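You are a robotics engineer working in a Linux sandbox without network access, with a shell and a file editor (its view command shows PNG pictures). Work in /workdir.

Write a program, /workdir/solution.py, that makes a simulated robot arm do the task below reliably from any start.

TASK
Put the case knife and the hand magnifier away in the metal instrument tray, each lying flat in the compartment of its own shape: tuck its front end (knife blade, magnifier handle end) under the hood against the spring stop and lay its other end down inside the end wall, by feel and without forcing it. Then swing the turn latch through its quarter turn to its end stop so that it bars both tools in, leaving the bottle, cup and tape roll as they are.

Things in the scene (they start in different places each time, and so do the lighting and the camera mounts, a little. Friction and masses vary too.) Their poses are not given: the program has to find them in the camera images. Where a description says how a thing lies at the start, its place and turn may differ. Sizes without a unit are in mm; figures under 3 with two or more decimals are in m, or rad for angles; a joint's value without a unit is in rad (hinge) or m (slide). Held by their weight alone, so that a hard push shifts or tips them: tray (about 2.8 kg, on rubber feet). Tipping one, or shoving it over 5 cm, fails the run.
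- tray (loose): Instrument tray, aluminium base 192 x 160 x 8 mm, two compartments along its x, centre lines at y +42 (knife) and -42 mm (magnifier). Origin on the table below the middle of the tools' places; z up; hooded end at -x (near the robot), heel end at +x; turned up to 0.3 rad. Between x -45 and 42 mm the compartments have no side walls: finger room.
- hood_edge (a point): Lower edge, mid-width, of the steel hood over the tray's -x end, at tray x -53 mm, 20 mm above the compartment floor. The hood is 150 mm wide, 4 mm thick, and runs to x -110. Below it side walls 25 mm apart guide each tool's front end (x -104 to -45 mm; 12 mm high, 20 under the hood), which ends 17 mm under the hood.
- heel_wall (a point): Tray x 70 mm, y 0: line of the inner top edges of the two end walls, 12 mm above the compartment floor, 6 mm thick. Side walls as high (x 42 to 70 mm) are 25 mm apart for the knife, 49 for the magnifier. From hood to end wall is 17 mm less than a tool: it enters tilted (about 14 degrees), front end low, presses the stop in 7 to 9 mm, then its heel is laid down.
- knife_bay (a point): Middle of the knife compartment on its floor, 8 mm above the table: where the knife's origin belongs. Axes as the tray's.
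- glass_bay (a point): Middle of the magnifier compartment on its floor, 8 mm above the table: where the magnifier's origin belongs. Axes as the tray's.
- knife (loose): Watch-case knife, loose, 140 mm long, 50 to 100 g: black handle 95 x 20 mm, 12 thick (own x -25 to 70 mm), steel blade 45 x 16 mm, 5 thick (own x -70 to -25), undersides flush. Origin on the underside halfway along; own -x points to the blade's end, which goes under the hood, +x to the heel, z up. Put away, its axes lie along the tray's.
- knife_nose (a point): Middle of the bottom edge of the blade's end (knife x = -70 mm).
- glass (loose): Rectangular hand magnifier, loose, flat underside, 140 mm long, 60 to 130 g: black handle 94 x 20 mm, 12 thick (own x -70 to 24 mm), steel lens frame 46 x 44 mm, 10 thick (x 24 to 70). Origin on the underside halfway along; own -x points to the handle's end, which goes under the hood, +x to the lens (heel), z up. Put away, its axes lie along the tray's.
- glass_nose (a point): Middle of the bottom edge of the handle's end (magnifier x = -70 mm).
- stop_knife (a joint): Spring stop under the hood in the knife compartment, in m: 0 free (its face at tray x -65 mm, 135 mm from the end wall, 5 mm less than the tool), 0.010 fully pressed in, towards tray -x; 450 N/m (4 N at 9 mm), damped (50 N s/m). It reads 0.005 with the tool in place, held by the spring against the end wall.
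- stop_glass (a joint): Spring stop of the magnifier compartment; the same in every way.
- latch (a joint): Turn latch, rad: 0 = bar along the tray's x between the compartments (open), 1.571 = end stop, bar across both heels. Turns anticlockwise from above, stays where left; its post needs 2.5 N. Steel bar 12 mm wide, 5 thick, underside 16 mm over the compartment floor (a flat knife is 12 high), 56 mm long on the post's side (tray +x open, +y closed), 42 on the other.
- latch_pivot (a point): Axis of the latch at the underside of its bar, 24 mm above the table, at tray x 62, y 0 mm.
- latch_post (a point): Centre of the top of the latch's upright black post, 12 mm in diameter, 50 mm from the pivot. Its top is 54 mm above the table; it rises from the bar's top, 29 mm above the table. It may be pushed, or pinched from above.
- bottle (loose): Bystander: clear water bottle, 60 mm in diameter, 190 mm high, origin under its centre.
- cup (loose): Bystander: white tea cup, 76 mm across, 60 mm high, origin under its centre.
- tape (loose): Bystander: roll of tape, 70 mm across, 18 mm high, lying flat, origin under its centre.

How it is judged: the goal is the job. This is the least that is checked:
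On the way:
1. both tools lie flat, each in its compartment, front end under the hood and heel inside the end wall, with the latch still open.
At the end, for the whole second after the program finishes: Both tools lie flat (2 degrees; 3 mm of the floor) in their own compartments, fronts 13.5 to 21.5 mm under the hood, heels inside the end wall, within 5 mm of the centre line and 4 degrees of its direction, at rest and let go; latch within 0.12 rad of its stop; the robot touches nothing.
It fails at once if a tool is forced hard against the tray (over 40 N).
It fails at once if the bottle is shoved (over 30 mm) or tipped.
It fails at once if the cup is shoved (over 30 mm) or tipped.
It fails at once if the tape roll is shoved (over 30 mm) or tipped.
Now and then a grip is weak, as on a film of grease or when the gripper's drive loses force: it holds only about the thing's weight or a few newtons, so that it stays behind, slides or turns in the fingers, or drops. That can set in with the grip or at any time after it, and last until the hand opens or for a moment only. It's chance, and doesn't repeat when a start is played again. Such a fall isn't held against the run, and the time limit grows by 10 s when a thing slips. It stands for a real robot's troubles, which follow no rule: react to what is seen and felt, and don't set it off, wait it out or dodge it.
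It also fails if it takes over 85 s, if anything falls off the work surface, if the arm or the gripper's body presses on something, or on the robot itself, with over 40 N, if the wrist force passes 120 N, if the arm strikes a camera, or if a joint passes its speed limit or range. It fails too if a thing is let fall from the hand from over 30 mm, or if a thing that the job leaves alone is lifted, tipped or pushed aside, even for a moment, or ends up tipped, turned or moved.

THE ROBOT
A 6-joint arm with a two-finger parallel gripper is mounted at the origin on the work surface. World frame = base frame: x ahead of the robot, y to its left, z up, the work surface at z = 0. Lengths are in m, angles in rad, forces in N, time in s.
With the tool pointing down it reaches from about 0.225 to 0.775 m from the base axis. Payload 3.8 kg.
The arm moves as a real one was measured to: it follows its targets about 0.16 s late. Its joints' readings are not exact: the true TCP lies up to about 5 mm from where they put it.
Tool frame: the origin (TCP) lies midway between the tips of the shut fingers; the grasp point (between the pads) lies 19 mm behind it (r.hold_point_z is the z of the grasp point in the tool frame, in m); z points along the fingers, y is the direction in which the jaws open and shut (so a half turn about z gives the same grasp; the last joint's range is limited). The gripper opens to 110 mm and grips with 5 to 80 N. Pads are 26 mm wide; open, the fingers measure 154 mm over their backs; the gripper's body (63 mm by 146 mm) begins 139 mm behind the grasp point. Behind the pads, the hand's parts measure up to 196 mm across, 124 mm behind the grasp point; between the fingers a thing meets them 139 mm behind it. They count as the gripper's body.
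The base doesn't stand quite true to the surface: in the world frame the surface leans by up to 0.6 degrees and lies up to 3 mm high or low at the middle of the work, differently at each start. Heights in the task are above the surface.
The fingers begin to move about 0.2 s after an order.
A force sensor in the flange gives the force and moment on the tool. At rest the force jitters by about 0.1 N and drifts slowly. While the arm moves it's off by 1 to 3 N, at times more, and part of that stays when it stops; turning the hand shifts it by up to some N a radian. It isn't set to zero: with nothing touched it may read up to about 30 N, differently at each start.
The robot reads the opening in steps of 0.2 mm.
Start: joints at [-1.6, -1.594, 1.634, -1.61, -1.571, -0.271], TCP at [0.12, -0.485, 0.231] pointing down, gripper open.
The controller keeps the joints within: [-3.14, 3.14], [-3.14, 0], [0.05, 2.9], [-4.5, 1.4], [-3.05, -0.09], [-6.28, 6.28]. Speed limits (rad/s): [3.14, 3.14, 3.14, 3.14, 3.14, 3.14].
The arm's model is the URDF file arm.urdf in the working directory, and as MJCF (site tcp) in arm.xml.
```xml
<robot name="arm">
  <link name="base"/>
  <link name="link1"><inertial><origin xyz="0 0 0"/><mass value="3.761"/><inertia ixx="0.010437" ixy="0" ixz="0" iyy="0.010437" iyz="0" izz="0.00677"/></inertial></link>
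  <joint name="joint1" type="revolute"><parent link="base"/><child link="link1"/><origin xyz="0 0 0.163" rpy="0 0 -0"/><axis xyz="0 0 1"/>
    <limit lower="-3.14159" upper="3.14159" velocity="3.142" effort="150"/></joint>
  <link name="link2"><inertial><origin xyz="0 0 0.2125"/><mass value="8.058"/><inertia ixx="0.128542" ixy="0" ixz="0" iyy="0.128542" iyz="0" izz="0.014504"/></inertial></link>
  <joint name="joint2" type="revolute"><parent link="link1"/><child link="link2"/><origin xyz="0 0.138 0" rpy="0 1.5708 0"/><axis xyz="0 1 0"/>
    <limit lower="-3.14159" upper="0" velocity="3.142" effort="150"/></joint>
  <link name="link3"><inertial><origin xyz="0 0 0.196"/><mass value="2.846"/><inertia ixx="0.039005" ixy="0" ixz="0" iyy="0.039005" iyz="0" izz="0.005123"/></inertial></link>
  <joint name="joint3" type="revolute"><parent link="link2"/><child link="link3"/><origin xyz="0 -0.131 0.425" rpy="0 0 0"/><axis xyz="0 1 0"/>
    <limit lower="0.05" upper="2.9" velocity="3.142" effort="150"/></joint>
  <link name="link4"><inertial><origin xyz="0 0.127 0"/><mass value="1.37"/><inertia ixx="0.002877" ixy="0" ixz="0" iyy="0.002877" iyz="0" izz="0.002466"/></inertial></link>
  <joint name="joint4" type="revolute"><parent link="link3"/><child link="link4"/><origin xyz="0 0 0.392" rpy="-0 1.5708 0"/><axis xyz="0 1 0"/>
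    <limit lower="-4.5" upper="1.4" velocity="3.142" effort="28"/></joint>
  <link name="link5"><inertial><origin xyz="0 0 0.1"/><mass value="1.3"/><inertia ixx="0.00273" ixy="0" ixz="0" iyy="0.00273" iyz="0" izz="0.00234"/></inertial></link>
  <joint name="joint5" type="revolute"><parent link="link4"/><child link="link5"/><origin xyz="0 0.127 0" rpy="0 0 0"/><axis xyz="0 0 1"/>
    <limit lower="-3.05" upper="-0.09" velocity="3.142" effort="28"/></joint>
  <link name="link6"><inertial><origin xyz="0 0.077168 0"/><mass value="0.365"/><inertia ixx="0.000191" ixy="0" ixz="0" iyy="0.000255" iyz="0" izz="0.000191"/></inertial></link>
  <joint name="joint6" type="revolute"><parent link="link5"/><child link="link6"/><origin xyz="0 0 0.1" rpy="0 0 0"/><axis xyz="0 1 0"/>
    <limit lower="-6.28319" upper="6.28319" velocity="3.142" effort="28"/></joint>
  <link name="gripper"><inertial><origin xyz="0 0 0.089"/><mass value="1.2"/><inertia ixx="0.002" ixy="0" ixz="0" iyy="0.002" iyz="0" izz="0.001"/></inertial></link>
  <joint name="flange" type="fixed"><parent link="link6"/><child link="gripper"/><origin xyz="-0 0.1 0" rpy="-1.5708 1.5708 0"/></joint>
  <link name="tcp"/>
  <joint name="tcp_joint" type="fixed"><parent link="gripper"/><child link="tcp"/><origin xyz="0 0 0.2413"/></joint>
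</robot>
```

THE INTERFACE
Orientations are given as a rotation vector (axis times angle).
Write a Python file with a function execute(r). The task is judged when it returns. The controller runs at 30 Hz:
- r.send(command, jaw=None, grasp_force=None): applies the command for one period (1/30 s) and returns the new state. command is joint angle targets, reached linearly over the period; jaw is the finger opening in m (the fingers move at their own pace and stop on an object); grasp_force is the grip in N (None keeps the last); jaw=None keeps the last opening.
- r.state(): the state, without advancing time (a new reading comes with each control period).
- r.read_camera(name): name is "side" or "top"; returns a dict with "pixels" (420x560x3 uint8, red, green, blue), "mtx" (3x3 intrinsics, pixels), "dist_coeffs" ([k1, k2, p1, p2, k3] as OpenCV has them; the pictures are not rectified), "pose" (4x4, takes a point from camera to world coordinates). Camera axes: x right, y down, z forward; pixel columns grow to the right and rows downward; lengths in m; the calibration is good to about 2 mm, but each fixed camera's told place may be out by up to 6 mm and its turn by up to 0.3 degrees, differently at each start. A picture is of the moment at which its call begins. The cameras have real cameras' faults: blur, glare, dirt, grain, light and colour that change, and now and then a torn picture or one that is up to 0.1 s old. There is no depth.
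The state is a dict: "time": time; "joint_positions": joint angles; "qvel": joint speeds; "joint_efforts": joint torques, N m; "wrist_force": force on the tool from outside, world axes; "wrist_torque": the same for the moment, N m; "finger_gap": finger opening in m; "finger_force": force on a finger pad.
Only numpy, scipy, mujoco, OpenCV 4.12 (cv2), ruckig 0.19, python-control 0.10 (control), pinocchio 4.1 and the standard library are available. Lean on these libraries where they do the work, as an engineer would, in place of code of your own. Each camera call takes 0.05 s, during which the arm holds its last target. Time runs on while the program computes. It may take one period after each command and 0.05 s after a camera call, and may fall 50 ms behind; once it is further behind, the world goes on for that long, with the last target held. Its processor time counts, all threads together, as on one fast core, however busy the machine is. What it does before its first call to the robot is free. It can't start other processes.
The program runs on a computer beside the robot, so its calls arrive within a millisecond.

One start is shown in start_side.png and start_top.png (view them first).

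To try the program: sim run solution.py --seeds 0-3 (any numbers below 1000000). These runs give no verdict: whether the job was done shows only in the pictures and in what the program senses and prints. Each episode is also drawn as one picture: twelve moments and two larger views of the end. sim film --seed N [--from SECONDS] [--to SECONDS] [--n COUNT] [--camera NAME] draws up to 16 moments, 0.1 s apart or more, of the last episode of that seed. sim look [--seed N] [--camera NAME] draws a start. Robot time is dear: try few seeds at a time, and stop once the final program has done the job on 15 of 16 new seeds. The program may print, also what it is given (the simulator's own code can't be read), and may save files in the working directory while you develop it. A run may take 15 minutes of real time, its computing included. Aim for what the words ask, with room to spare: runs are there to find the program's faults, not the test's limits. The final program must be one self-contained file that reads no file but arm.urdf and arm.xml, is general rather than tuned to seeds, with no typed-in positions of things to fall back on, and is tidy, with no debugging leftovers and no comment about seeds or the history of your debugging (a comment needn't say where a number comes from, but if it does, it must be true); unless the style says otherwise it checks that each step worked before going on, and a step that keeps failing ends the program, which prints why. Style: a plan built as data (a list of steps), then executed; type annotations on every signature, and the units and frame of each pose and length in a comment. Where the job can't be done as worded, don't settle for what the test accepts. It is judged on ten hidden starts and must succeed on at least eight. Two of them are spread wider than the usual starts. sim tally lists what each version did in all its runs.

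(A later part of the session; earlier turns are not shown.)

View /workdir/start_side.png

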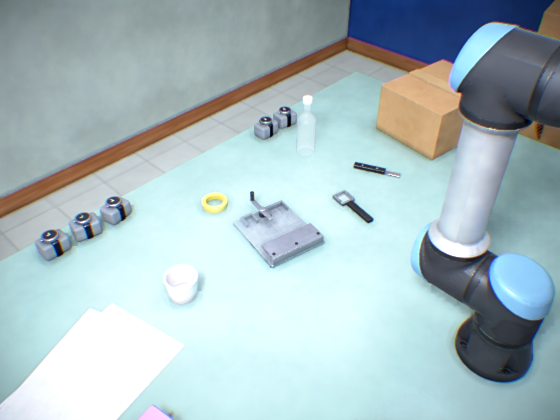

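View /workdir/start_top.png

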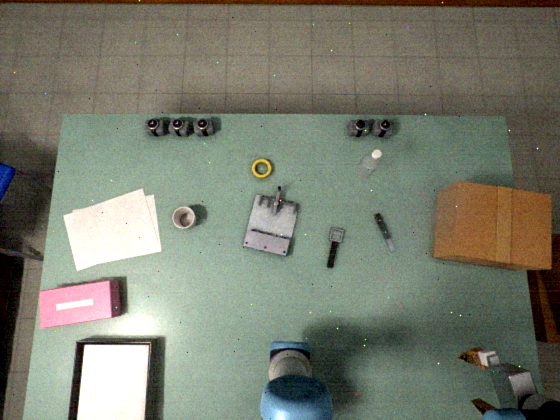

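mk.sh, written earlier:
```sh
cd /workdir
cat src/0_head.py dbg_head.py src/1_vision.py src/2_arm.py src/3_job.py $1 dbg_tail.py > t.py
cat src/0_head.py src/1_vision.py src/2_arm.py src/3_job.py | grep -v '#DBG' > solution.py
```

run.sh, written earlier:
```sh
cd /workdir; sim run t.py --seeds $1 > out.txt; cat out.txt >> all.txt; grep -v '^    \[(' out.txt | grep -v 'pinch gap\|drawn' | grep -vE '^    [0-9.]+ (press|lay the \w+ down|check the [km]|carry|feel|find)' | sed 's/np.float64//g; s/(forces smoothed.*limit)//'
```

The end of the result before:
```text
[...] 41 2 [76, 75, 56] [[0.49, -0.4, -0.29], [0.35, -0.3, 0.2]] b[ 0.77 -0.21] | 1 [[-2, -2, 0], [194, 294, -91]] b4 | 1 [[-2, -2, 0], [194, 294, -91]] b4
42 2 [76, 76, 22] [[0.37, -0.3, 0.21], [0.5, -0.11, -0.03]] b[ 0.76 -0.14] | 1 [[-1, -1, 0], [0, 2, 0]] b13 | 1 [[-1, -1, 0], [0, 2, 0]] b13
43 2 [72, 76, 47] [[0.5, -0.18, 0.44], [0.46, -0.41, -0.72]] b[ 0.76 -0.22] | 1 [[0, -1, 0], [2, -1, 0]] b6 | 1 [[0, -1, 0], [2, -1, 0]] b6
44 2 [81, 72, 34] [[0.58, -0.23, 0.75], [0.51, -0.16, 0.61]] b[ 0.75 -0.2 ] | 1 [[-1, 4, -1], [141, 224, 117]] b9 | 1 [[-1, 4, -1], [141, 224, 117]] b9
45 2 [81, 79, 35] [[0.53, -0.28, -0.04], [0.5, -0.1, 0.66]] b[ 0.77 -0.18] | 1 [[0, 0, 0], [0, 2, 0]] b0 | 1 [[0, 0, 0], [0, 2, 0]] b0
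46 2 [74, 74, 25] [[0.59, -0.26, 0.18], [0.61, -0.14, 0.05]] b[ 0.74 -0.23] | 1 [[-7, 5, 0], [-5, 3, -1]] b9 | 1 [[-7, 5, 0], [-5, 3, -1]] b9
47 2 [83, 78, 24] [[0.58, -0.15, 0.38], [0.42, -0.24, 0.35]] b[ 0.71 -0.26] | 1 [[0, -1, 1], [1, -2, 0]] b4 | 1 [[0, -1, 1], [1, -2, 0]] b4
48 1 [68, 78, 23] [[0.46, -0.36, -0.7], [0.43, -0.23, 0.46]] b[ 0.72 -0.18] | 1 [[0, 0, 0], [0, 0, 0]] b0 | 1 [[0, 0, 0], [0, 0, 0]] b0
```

```bash
cd /workdir && sh mk.sh; awk 'length>120' solution.py; grep -n 'DBG\|LOG\|PICS\|GAINS\|TAG\|seed' solution.py; wc -l solution.py; cat solution.py | head -520
```

```bash
cd /workdir && sed -n '521,900p' solution.py
```

```bash
cd /workdir && sed -n '901,1400p' solution.py; cat run.sh
```

```text
1243 solution.py
"""Put the knife and the magnifier away in the instrument tray and close the latch.

The cameras find the tray and the tools by fitting box models to the pictures. The fingers then
feel the latch to tie the pictures to the arm, and each tool is tucked in by wrist force.

Units: m, rad, N and s, unless a comment says mm. A pose is a 4x4 matrix, in the world frame unless
a comment says otherwise. Tray and tool frames are those of the task. The hand frame has its origin
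at the TCP, y along the jaws' travel and z up the fingers: it is level when the fingers point down.
"""
from __future__ import annotations

from collections import Counter, deque
from dataclasses import dataclass, field, replace
from functools import partial
from itertools import product
from typing import Any, Callable, Literal, Sequence

import cv2
import mujoco
import numpy as np
from numpy.typing import ArrayLike, NDArray
from ruckig import InputParameter, OutputParameter, Result, Ruckig, Synchronization
from scipy.ndimage import map_coordinates
from scipy.optimize import least_squares
from scipy.spatial.transform import Rotation

Array = NDArray[Any]
Scene = list[tuple[Array, Array]]  # (box model, its world pose) pairs

MM = 1e-3  # m
DT = 1 / 30  # control period, s
NEAREST_REACH, FARTHEST_REACH = 0.23, 0.8  # m from the base axis


class StepFailed(Exception):
    """A step's check did not pass; the message says why."""


def frame(x: float = 0.0, y: float = 0.0, z: float = 0.0,
          yaw: float = 0.0, pitch: float = 0.0, roll: float = 0.0) -> Array:
    """Pose from a position (m) and z-y-x Euler angles (rad)."""
    pose = np.eye(4)
    pose[:3, :3] = Rotation.from_euler("ZYX", [yaw, pitch, roll]).as_matrix()
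    pose[:3, 3] = x, y, z
    return pose


def coordinates(pose: Array) -> Array:
    """Inverse of frame(): x, y, z (m), yaw, pitch, roll (rad)."""
    return np.r_[pose[:3, 3], Rotation.from_matrix(pose[:3, :3]).as_euler("ZYX")]


def apply(pose: Array, points: ArrayLike) -> Array:
    """Points (m) taken from a pose's own frame to its parent frame."""
    return np.asarray(points) @ pose[:3, :3].T + pose[:3, 3]


def between(base: Array, pose: Array) -> Array:
    """`pose` expressed in the frame `base`."""
    return np.linalg.inv(base) @ pose


# ---------------------------------------------------------------------------------- the things

# Box models. Rows: x0, x1, y0, y1, z0, z1 (mm, own frame), material, drawing layer. Sizes that
# the task does not give (screws, hub, side wall thickness, lens rim) are taken from pictures.
BASE, WALL, HOOD, BAR, BLADE, RIM, HUB, SCREW, POST, GRIP_K, GRIP_G = range(11)  # black from HUB on
TRAY_BOXES = np.array([
    (-112, 80, -80, 80, 1, 8, BASE, 0),
    (70, 76, 23.5, 60.5, 8, 20, WALL, 1), (70, 76, -72.5, -11.5, 8, 20, WALL, 1),
    *[(42, 70, y, y + 6, 8, 20, WALL, 1) for y in (54.5, 23.5, -17.5, -72.5)],
    *[(-104, -45, y, y + 6, 8, 20, WALL, 1) for y in (54.5, 23.5, -29.5, -60.5)],
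    (55, 69, -7, 7, 8, 24, HUB, 1),
    (-110, -104, -75, 75, 8, 28, HOOD, 2), (-110, -53, -75, 75, 28, 32, HOOD, 3),
    *[(-99, -93, y - 3, y + 3, 32, 34, SCREW, 4) for y in (-66, 0, 66)]], float)
LATCH_BOXES = np.array([(-42, 56, -6, 6, 0, 5, BAR, 3), (45, 55, -5, 5, 5, 30, POST, 4)], float)
# Long edges of the tray by height (mm): end points x0, y0, x1, y1 (mm, tray frame).
TRAY_OUTLINE = {
    8: [(-112, 80, 80, 80), (-112, -80, 80, -80), (80, -80, 80, 80)],
    24: [(20, 0, 118, 0), (42, 27, 70, 27), (42, 57, 70, 57), (42, -69, 70, -69), (73, -69, 73, -15)],
    32: [(-110, -75, -110, 75), (-53, -75, -53, 75), (-110, 75, -53, 75), (-110, -75, -53, -75)]}
SCREWS = np.array([(-96, y, 33.5) for y in (-66, 0, 66)]) * MM  # m, tray frame

FLOOR_Z = 8 * MM  # m, tray frame: compartment floor
WALL_TOP_Z = 20 * MM  # m, tray frame: top of the heel walls
HOOD_EDGE_X = -53 * MM  # m, tray frame
STOP_FACE_X = -65 * MM  # m, tray frame: face of a free spring stop
SPRING_RATE = 450.0  # N/m
PIVOT = frame(62 * MM, 0, 24 * MM)  # pose of the latch's pivot, tray frame
POST_RADIUS = 50 * MM  # m from the pivot to the post
POST_WIDTH = 12 * MM  # m
PIVOT_WIDTH = 17 * MM  # m, of the pivot's round head
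LATCH_SHUT = np.pi / 2  # rad
BOTTLE_RADIUS = 30 * MM  # m
BOTTLE_CAP_Z = 183 * MM  # m over the table: middle of its white cap
HALF_LENGTH = 70 * MM  # m, of either tool
HANDLE_WIDTH = 20 * MM  # m


@dataclass(frozen=True, eq=False)
class Tool:
    name: str
    boxes: Array  # box model, handle first
    bay_y: float  # m, tray frame: centre line of its compartment
    grip_x: float  # m, tool frame: where the fingers hold it
    nose_height: float  # m: thickness of its front end
    perch_shift: float  # m, tray x minus y: a handle seen shifted by more has its heel on the end wall

    @property
    def bay(self) -> Array:
        """Where the tool belongs, tray frame."""
        return frame(0, self.bay_y, FLOOR_Z)


KNIFE = Tool("knife", np.array([(-25, 70, -10, 10, 0, 12, GRIP_K, 1),
                                (-70, -25, -8, 8, 0, 5, BLADE, 1)], float),
             bay_y=42 * MM, grip_x=6 * MM, nose_height=5 * MM, perch_shift=6 * MM)
GLASS = Tool("magnifier", np.array([(-70, 24, -10, 10, 0, 12, GRIP_G, 1),
                                    (24, 31, -22, 22, 0, 10, RIM, 1), (63, 70, -22, 22, 0, 10, RIM, 1),
                                    (31, 63, -22, -15, 0, 10, RIM, 1), (31, 63, 15, 22, 0, 10, RIM, 1)], float),
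             bay_y=-42 * MM, grip_x=8 * MM, nose_height=12 * MM, perch_shift=3 * MM)
TOOLS = (KNIFE, GLASS)


def tray_scene(tray: Array, latch: float = 0.0) -> Scene:
    """The tray at a world pose with its latch at an angle (rad)."""
    return [(TRAY_BOXES, tray), (LATCH_BOXES, tray @ PIVOT @ frame(yaw=latch))]


# -------------------------------------------------------------------------------------- vision

CELL = 4 * MM  # m, side of a cell of the plan views
PLAN_X, PLAN_Y = np.arange(0.16, 0.90, CELL), np.arange(-0.60, 0.56, CELL)  # m, world
PLAN_POINTS = np.stack(np.broadcast_arrays(PLAN_X[None], PLAN_Y[:, None], 0.0), -1)  # m, world
PLAN_RADIUS = np.hypot(PLAN_X[None], PLAN_Y[:, None])  # m from the base axis
BLACK_SHADE = 0.68  # a handle is darker than this share of its surroundings
GLARE_LEVEL, GLARE_SHARE = 245, 0.35  # a place is washed out if this share of its pixels is brighter
LEAST_MATCH = 0.25  # share of the contrast around it that a tool must explain
OVERSAMPLE = 4
BOX_CORNERS = np.array([(i, 2 + j, 4 + k) for i in (0, 1) for j in (0, 1) for k in (0, 1)])
BOX_FACES = np.array([(0, 1, 3, 2), (4, 5, 7, 6), (0, 1, 5, 4), (2, 3, 7, 6), (0, 2, 6, 4), (1, 3, 7, 5)])


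@dataclass(frozen=True)
class View:
    """A picture with its calibration."""
    image: Array
    mtx: Array
    dist: Array
    pose: Array  # camera in the world
    clear: Array  # pixels that the arm does not hide

    def project(self, points: Array) -> Array:
        """Pixels (column, row) of world points (m)."""
        local = (points - self.pose[:3, 3]) @ self.pose[:3, :3]
        x, y = local[..., 0] / local[..., 2], local[..., 1] / local[..., 2]
        k1, k2, p1, p2, k3 = self.dist
        r2 = x * x + y * y
        radial = 1 + r2 * (k1 + r2 * (k2 + r2 * k3))
        u = x * radial + 2 * p1 * x * y + p2 * (r2 + 2 * x * x)
        v = y * radial + 2 * p2 * x * y + p1 * (r2 + 2 * y * y)
        return np.stack([u, v], -1) * np.diag(self.mtx)[:2] + self.mtx[:2, 2]

    def without(self, limbs: Sequence[tuple[Array, Array, float]]) -> View:
        """This view with capsules (two world ends and a radius, m) marked as hidden and painted over."""
        hidden = np.zeros(self.clear.shape, np.uint8)
        for start, end, radius in limbs:
            for point in np.linspace(start, end, 24):
                depth = (point - self.pose[:3, 3]) @ self.pose[:3, 2]
                cv2.circle(hidden, np.rint(self.project(point)).astype(int).tolist(),
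                           int(radius * self.mtx[0, 0] / depth), 1, -1)
        clear = hidden == 0
        share = cv2.blur(clear.astype(np.float32), (41, 41))[..., None]
        around = (cv2.blur(self.image * clear[..., None], (41, 41)) + 0.01 * self.image.mean()) / (share + 0.01)
        return replace(self, image=np.where(clear[..., None], self.image, around), clear=clear)

    def sample(self, image: Array, points: Array) -> Array:
        """An image of this view's size, read at a grid of world points (m)."""
        return cv2.remap(image, self.project(points).astype(np.float32), None, cv2.INTER_LINEAR,
                         borderMode=cv2.BORDER_REPLICATE)

    def plan(self, z: float) -> Array:
        """Log colour as seen on the world plane at height z (m); rows PLAN_Y, columns PLAN_X."""
        return self.sample(cv2.GaussianBlur(np.log(self.image + 12), (0, 0), 0.7), PLAN_POINTS + [0, 0, z])

    def blind_on_plan(self, z: float) -> Array:
        """The cells of the plane at height z (m) that are hidden by the arm or washed out by glare."""
        glare = cv2.blur((self.image.min(2) > GLARE_LEVEL).astype(np.float32), (25, 25)) > GLARE_SHARE
        return self.sample((self.clear & ~glare).astype(np.uint8), PLAN_POINTS + [0, 0, z]) == 0


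def corners(boxes: Array, pose: Array) -> Array:
    """World corners (m) of a box model, shape (boxes, 8, 3)."""
    return apply(pose, boxes[:, BOX_CORNERS] * MM)


class Patch:
    """The part of a picture around some world points, to be explained by a scene.

    Each kind of face takes the colour that fits best, so the lighting need not be known.
    """

    def __init__(self, view: View, points: Array, margin: int) -> None:
        pixels = view.project(points.reshape(-1, 3))
        size = np.array(view.image.shape[1::-1])
        self.view = view
        self.origin = np.clip(pixels.min(0) - margin, 0, size - 8).astype(int)
        end = np.clip(pixels.max(0) + margin, self.origin + 8, size).astype(int)
        width, height = end - self.origin
        hull = np.zeros((height, width), np.uint8)
        inside = np.clip(np.rint(pixels - self.origin), 0, (width - 1, height - 1)).astype(np.int32)
        cv2.fillConvexPoly(hull, cv2.convexHull(inside), 1)
        self.mask = cv2.dilate(hull, cv2.getStructuringElement(cv2.MORPH_ELLIPSE, (2 * margin + 1,) * 2)) > 0
        window = np.s_[self.origin[1]:end[1], self.origin[0]:end[0]]
        self.blind = np.count_nonzero(self.mask & view.clear[window]) < 0.25 * np.count_nonzero(self.mask)
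        if not self.blind:
            self.mask &= view.clear[window]
        colour = view.image[window][self.mask]
        self.seen = 2 * colour - colour.mean(1, keepdims=True)  # hue counts double: shadows lack it
        self.washed_out = np.mean(colour.min(1) > GLARE_LEVEL) > GLARE_SHARE
        self.level = float(np.percentile(colour, 70)) + 5
        v, u = np.array(np.nonzero(self.mask)) / [[height], [width]] - 0.5
        self.shading = np.stack([u, v, u * u, u * v, v * v], 1).astype(np.float32)
        self.pixel_of = (np.arange(height * OVERSAMPLE)[:, None] // OVERSAMPLE * width
                         + np.arange(width * OVERSAMPLE) // OVERSAMPLE).ravel()
        self.weight = np.ones(len(self.seen), np.float32)

    def labels(self, scene: Scene) -> Array:
        """Oversampled drawing of the scene: one label per material and face axis, 0 for the table."""
        points = np.concatenate([corners(*thing) for thing in scene])
        material, layer = np.concatenate([boxes[:, 6:] for boxes, _ in scene]).T
        eye = self.view.pose[:3, 3]
        centres, face_centres = points.mean(1), points[:, BOX_FACES].mean(2)
        facing = ((face_centres - centres[:, None]) * (eye - face_centres)).sum(2) > 0
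        pixels = (self.view.project(points) - self.origin + 0.5) * OVERSAMPLE - 0.5
        fixed_point = np.rint(pixels * 16).astype(np.int32)
        drawing = np.zeros(np.multiply(self.mask.shape, OVERSAMPLE), np.uint8)
        in_patch = ((pixels.max(1) > 0) & (pixels.min(1) < drawing.shape[::-1])).all(1)
        order = np.lexsort((-np.linalg.norm(centres - eye, axis=1), layer))
        for box in order[in_patch[order]]:
            for face in np.flatnonzero(facing[box]):
                label = 1 + 3 * material[box] + (face // 2 if material[box] < HUB else 0)
                cv2.fillConvexPoly(drawing, fixed_point[box, BOX_FACES[face]], int(label), cv2.LINE_8, 4)
        return drawing

    def explain(self, scene: Scene, robust: bool = False) -> float:
        """Fit the faces' colours; returns the squared error left, relative to the brightness."""
        drawing = self.labels(scene)
        used = np.flatnonzero(cv2.calcHist([drawing], [0], None, [256], [0, 256]))
        column = np.zeros(256, np.uint8)
        column[used] = np.arange(len(used))
        cover = np.bincount(self.pixel_of * len(used) + cv2.LUT(drawing, column).ravel(),
                            minlength=self.mask.size * len(used))
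        cover = cover.reshape(*self.mask.shape, -1).astype(np.float32) / OVERSAMPLE ** 2
        cover = cv2.GaussianBlur(cover, (5, 5), 0.8)[self.mask].reshape(-1, len(used))
        self.basis = np.hstack([cover, self.shading])
        weighted = self.basis * self.weight[:, None] if robust else self.basis
        ridge = 0.02 * np.eye(self.basis.shape[1], dtype=np.float32)
        self.solver = np.linalg.inv(weighted.T @ self.basis + ridge) @ weighted.T
        colours = self.solver @ self.seen
        self.palette = np.tile(colours[0], (256, 1))
        self.palette[used] = colours[:len(used)]
        self.residual = self.seen - self.basis @ colours
        error = (self.residual ** 2).sum(1)
        self.variance = float(np.average(error, weights=self.weight)) + 4
        if robust:
            self.weight = 1 / (1 + error / (6 * self.variance))
        return float(error.sum()) / self.level ** 2

    def shade(self, boxes: Array) -> float:
        """Brightness last fitted to a model's first box, which is black, relative to the patch's."""
        return float(self.palette[int(1 + 3 * boxes[0, 6])].mean()) / self.level

    def paint(self, scene: Scene) -> Array:
        """The scene in the colours last fitted."""
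        image = cv2.LUT(cv2.merge([self.labels(scene)] * 3), self.palette[None])
        image = cv2.resize(image, self.mask.shape[::-1], interpolation=cv2.INTER_AREA)
        return cv2.GaussianBlur(image, (5, 5), 0.8)[self.mask]


def patches_round(views: Sequence[View], points: Array, margin: int) -> list[Patch]:
    """Patches around world points (m) in those views that show them."""
    return [patch for patch in (Patch(view, points, margin) for view in views) if not patch.blind]


def fit(patches: Sequence[Patch], scene_of: Callable[[Array], Scene], start: ArrayLike,
        steps: ArrayLike, rounds: int, anchor: ArrayLike = 0.01) -> Array:
    """Gauss-Newton fit of scene parameters.

    `steps` are changes that move the scene about 1 mm; `anchor` weights tie parameters to their start.
    """
    params, steps = np.array(start, float), np.asarray(steps, float)
    for _ in range(rounds):
        hessian, gradient = anchor * np.eye(len(params)), anchor * (start - params) / steps
        scene, nudged = scene_of(params), [(scene_of(params + d), scene_of(params - d)) for d in np.diag(steps)]
        for patch in patches:
            patch.explain(scene, robust=True)
            slopes = np.stack([(patch.paint(a) - patch.paint(b)) / 2 for a, b in nudged], 2)
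            slopes = slopes.reshape(len(slopes), -1)
            slopes = (slopes - patch.basis @ (patch.solver @ slopes)).reshape(-1, len(params))
            weighted = slopes * np.repeat(patch.weight, 3)[:, None] / patch.variance
            hessian += weighted.T @ slopes
            gradient += weighted.T @ patch.residual.ravel()
        change = np.clip(1.3 * np.linalg.solve(hessian, gradient), -4, 4)
        params += change * steps
        if np.abs(change).max() < 0.15:
            break
    return params


def edge_field(view: View, z: float) -> Array:
    """Edge directions (doubled angles, as complex numbers) on the plane at height z (m)."""
    plan = view.plan(z)
    slope = cv2.Sobel(plan, -1, 1, 0) + 1j * cv2.Sobel(plan, -1, 0, 1)
    energy = (np.abs(slope) ** 2).sum(2)
    return (slope ** 2).sum(2) / (energy + np.percentile(energy, 85) + 1e-6)


def search_tray(views: Sequence[View]) -> Array:
    """Rough world pose of the tray, from its outline."""
    reach = 36  # cells from the tray's origin to beyond its corners
    fields = {}
    for z in TRAY_OUTLINE:
        total = sum(edge_field(view, z * MM) for view in views)
        fields[z] = [cv2.GaussianBlur(part.astype(np.float32), (0, 0), 1.2) for part in (total.real, total.imag)]
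    rows, columns = len(PLAN_Y) - 2 * reach, len(PLAN_X) - 2 * reach
    best = (-np.inf, np.eye(4))
    for yaw in np.arange(-0.66, 0.67, 0.06):
        turn, score = frame(yaw=yaw)[:2, :2], np.zeros((rows, columns), np.float32)
        for z, lines in TRAY_OUTLINE.items():
            for line in lines:
                a, b = np.reshape(line, (2, 2)) @ turn.T * MM / CELL + reach
                angle = 2 * np.arctan2(*(b - a)[::-1])
                along = cv2.addWeighted(fields[z][0], -np.cos(angle), fields[z][1], -np.sin(angle), 0)
                for i, j in np.rint(np.linspace(a, b, int(np.linalg.norm(b - a) / 2))).astype(int):
                    score += along[j:j + rows, i:i + columns]
        _, peak, _, (i, j) = cv2.minMaxLoc(score)
        if peak > best[0]:
            best = (peak, frame(PLAN_X[i + reach], PLAN_Y[j + reach], 0, yaw))
    return best[1]


def dark_spots(image: Array, size: float) -> Array:
    """Response to round dark spots about `size` pixels in radius; lines and edges give little."""
    smooth = cv2.GaussianBlur(image, (0, 0), size)
    uu, vv, uv = (cv2.Sobel(smooth, -1, *order) for order in ((2, 0), (0, 2), (1, 1)))
    return np.maximum((uu + vv) / 2 - 0.7 * np.hypot((uu - vv) / 2, uv), 0)


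def spot_centre(grey: Array, pixel: Array) -> Array:
    """Sub-pixel centre of the small dark spot near `pixel`."""
    i, j = np.clip(np.rint(pixel), 3, np.array(grey.shape[::-1]) - 4).astype(int)
    v, u = np.mgrid[j - 3:j + 4, i - 3:i + 4]
    seen = grey[v, u]

    def misfit(p: Array) -> Array:
        return (p[2] - p[3] * np.exp(-((u - p[0]) ** 2 + (v - p[1]) ** 2) / (2 * p[4] ** 2)) - seen).ravel()

    return least_squares(misfit, [*pixel, np.median(seen), np.ptp(seen), 1.0], loss="soft_l1", f_scale=6,
                         bounds=([*(pixel - 1), 0, 0, 0.5], [*(pixel + 1), 300, 600, 1.8]), max_nfev=15).x[:2]


def tray_from_screws(view: View, rough: Array) -> tuple[Array, Array]:
    """World pose of the tray by the hood's screws, which shadows do not shift, and each screw's contrast."""
    grey = view.image.mean(2)
    spots = np.sqrt(dark_spots(np.log(grey + 20), 0.8))
    middle = frame(SCREWS[1, 0])
    row = rough @ middle
    shifts = np.stack(np.meshgrid(*[np.arange(-18, 19) * MM] * 2, [0.0]), -1).reshape(-1, 1, 3)
    best = (-1.0, np.zeros((3, 2)))
    for yaw in np.arange(-0.1, 0.101, 0.0125):
        pixels = view.project(apply(row @ frame(yaw=yaw), SCREWS - middle[:3, 3]) + shifts)
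        score = map_coordinates(spots, [pixels[..., 1], pixels[..., 0]], order=1).mean(1)
        if score.max() > best[0]:
            best = (float(score.max()), pixels[score.argmax()])
    centres = np.array([spot_centre(grey, pixel) for pixel in best[1]])
    x, y, yaw = least_squares(lambda p: (view.project(apply(rough @ frame(*p[:2], 0, p[2]), SCREWS)) - centres).ravel(),
                              np.zeros(3)).x
    return rough @ frame(x, y, 0, yaw), map_coordinates(spots, best[1].T[::-1], order=1)


def fit_heel_end(view: View, tray: Array) -> tuple[Array, float]:
    """Where a view shows the tray's heel end, as a shift (m, world), and the angle (rad) of the open latch."""
    heel_walls = TRAY_BOXES[TRAY_BOXES[:, 0] > 0]
    patch = Patch(view, np.concatenate([corners(heel_walls, tray), corners(*tray_scene(tray)[1])]), 3)
    x, y, latch = fit([patch], lambda p: tray_scene(frame(*p[:2]) @ tray, p[2]), np.zeros(3), [MM, MM, 0.03], 10)
    return np.array([x, y, 0]), float(latch)


def search_handles(views: Sequence[View], heights: Sequence[float], count: int) -> list[Array]:
    """World poses (centres) of the dark bars that are most distinct in all views, at some heights (m)."""
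    v, u = np.mgrid[-13:14, -13:14] * CELL / MM
    in_reach = (NEAREST_REACH < PLAN_X[None]) & (PLAN_RADIUS < FARTHEST_REACH)
    score = np.zeros(in_reach.shape, np.float32)
    where = np.zeros((*score.shape, 2))
    for z in heights:
        plans = np.dstack([view.plan(z).mean(2) for view in views])
        hidden = np.dstack([view.blind_on_plan(z) for view in views])
        for yaw in np.arange(-8, 8) * np.pi / 16:
            cos, sin = np.cos(yaw), np.sin(yaw)
            strip = ((np.abs(u * cos + v * sin) < 47) & (np.abs(v * cos - u * sin) < 7)).astype(np.float32)
            bar = cv2.filter2D(plans, -1, strip / strip.sum())
            left, right = (cv2.warpAffine(bar, np.array([[1, 0, -sin * cells], [0, 1, cos * cells]]), score.shape[::-1])
                           for cells in (-23 * MM / CELL, 23 * MM / CELL))
            contrasts = np.where(hidden, 0, np.atleast_3d(np.minimum(left, right) - bar))
            weakest = np.where(hidden, 0.5 * contrasts.max(2, keepdims=True), contrasts).min(2)
            contrast = (weakest + 0.15 * contrasts.sum(2)) * in_reach
            where[contrast > score] = z, yaw
            score = np.maximum(score, contrast)
    found, strongest = [], score.max()
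    while len(found) < count and score.max() > 0.25 * strongest:
        j, i = np.unravel_index(score.argmax(), score.shape)
        found.append(frame(PLAN_X[i], PLAN_Y[j], *where[j, i]))
        cv2.ellipse(score, ((int(i), int(j)), (52, 14), np.degrees(where[j, i, 1])), 0, -1)
    return found


def fit_pose(views: Sequence[View], boxes: Array, start: Array, others: Scene, tilts: bool, rounds: int) -> Array:
    """World pose of a box model near `start`: place and yaw and, if `tilts`, pitch."""
    patches = patches_round(views, corners(boxes, start), 6)
    steps = np.array([MM, MM, MM, 0.02, 0.02][:5 if tilts else 4])
    anchor = 0.01 if tilts else np.array([0.01, 0.01, 10 if len(patches) > 1 else 1e6, 0.01])  # z needs two views
    return frame(*fit(patches, lambda p: [*others, (boxes, frame(*p))], coordinates(start)[:len(steps)],
                      steps, rounds, anchor))


def find_tools(views: Sequence[View], others: Scene, headings: dict[Tool, Array], anywhere: bool) -> dict[Tool, Array]:
    """World poses of tools that lie flat on the table or, if `anywhere`, also on the tray.

    `others` starts with the tray.
    Steel shows faintly, so each tool's likely heading (its x axis in the world) settles a close call.
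    """
    tools = list(headings)
    bare_handle = np.array([(-47, 47, -10, 10, -6, 6, tools[0].boxes[0, 6], 1)])
    both_ends = np.array([(-95, 95, -22, 22, -6, 6)])
    guesses = []  # (share of the pictures' contrast that it explains, number of the bar, tool, world pose)
    bars: list[Array] = []
    known = list(others)  # takes in each clear match, so that no later bar gets credit for it
    heights = others[0][1][2, 3] + np.array([6, 20, 36] if anywhere else [6]) * MM  # m, world
    for bar in search_handles(views, heights, 6):
        bar = fit_pose(views, bare_handle, bar, others, anywhere, 4)
        patches = patches_round(views, corners(both_ends, bar), 3)
        patches = [patch for patch in patches if not patch.washed_out] or patches
        for patch in patches:
            patch.explain([*others, (bare_handle, bar)])
        repeated = any(np.all(np.abs(between(other, bar)[:2, 3]) < (60 * MM, 16 * MM)) for other in bars)
        if repeated or max((patch.shade(bare_handle) for patch in patches), default=1) > 1.15 * BLACK_SHADE:
            continue
        bars.append(bar)
        without = np.array([patch.explain(known) for patch in patches]) + 10
        for tool in tools:
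            for turn in (0, np.pi):
                pose = bar @ frame(yaw=turn) @ frame(*-tool.boxes[0, :6].reshape(3, 2).mean(1) * MM)
                left = np.array([patch.explain([*known, (tool.boxes, pose)]) for patch in patches]) + 10
                gain = np.mean(1 - left / without) + (0.025 if anywhere else 0.01) * headings[tool] @ pose[:3, 0]
                guesses.append((gain, len(bars), tool, pose))
        gain, _, tool, pose = max(guesses[-2 * len(tools):], key=lambda guess: guess[0])
        if gain > 2 * LEAST_MATCH:
            known.append((tool.boxes, pose))
    per_tool = [[guess for guess in guesses if guess[2] is tool and guess[0] > LEAST_MATCH] for tool in tools]
    choices = [choice for choice in product(*per_tool) if len({guess[1] for guess in choice}) == len(tools)]
    if not choices:
        raise StepFailed("the tools are not to be seen")
    best = max(choices, key=lambda choice: sum(guess[0] for guess in choice))
    return {tool: fit_pose(views, tool.boxes, pose, others, anywhere, 4) for _, _, tool, pose in best}


def find_bottle(top: View, side: View) -> Array:
    """World x, y (m) of the bottle: a white cap in both views, over two upright edges in the side view."""
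    caps = []
    for view in (top, side):
        spot = dark_spots(-view.plan(BOTTLE_CAP_Z).min(2), 2.5)
        caps.append(spot / (spot + 0.08))
    image = cv2.GaussianBlur(np.log(side.image + 12), (0, 0), 0.7)
    upright = np.linalg.norm(cv2.blur(cv2.Sobel(image, -1, 1, 0), (1, 5)), axis=2)
    upright = cv2.dilate(upright / (upright + 6 * np.median(upright) + 1e-3), np.ones((1, 3), np.uint8))
    across = np.cross(PLAN_POINTS - side.pose[:3, 3], [0, 0, 1])
    across *= BOTTLE_RADIUS / np.linalg.norm(across, axis=-1, keepdims=True)
    edges = np.sort([side.sample(upright, PLAN_POINTS + way * across + [0, 0, z])
                     for way in (-1, 1) for z in np.linspace(0.02, 0.11, 5)], 0)
    outline = edges[:4].mean(0)
    score = (caps[0] + 0.25) * (caps[1] + 0.05) * outline * (PLAN_RADIUS < 0.88)
    return PLAN_POINTS[np.unravel_index(score.argmax(), score.shape)][:2]


def find_latch(views: Sequence[View], tray: Array, others: Scene) -> float:
    """Angle of the latch, rad."""
    angles = np.linspace(-0.1, LATCH_SHUT + 0.1, 19)
    swept = np.array([corners(*tray_scene(tray, angle)[1]) for angle in angles])
    patches = patches_round(views, swept, 3)
    rough = min(angles, key=lambda a: sum(patch.explain(tray_scene(tray, a) + others) for patch in patches))
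    return float(fit(patches, lambda p: tray_scene(tray, p[0]) + others, [rough], [0.03], 3)[0])


def looks_seated(view: View, tool: Tool, tray: Array, latch: float) -> bool:
    """Whether a black handle lies where the tool's belongs.

    From the side camera a raised heel shows as a shift to +x and -y.
    """
    bay, others = tray @ tool.bay, tray_scene(tray, latch)
    patch = Patch(view, corners(tool.boxes, bay), 6)
    x, y = fit([patch], lambda p: [*others, (tool.boxes, bay @ frame(*p))], np.zeros(2), [MM, MM], 6)
    heel_down = x - y < tool.perch_shift or latch > LATCH_SHUT - 0.2  # the bar cannot pass over a raised heel
    return bool(heel_down and max(abs(x), abs(y)) < 8 * MM and patch.shade(tool.boxes) < BLACK_SHADE)


# ----------------------------------------------------------------------------------------- arm

TCP_IN_HAND = frame(pitch=np.pi)
LIGHT_GRIP, FIRM_GRIP = 5.0, 25.0  # N
PINCH_SPEED = 20 * MM  # m/s
TIP_CLEARANCE = 1.5 * MM  # m, of the fingertips over what they have touched
JOINT_SPEED = 2.8  # rad/s, never exceeded
ARM_STIFFNESS = 8e3  # N/m: how far a force pushes the joints' readings off their targets
CONTACT_STIFFNESS = 14e3  # N/m: of the fingers against something hard


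@dataclass(frozen=True)
class Pace:
    speed: float  # m/s
```

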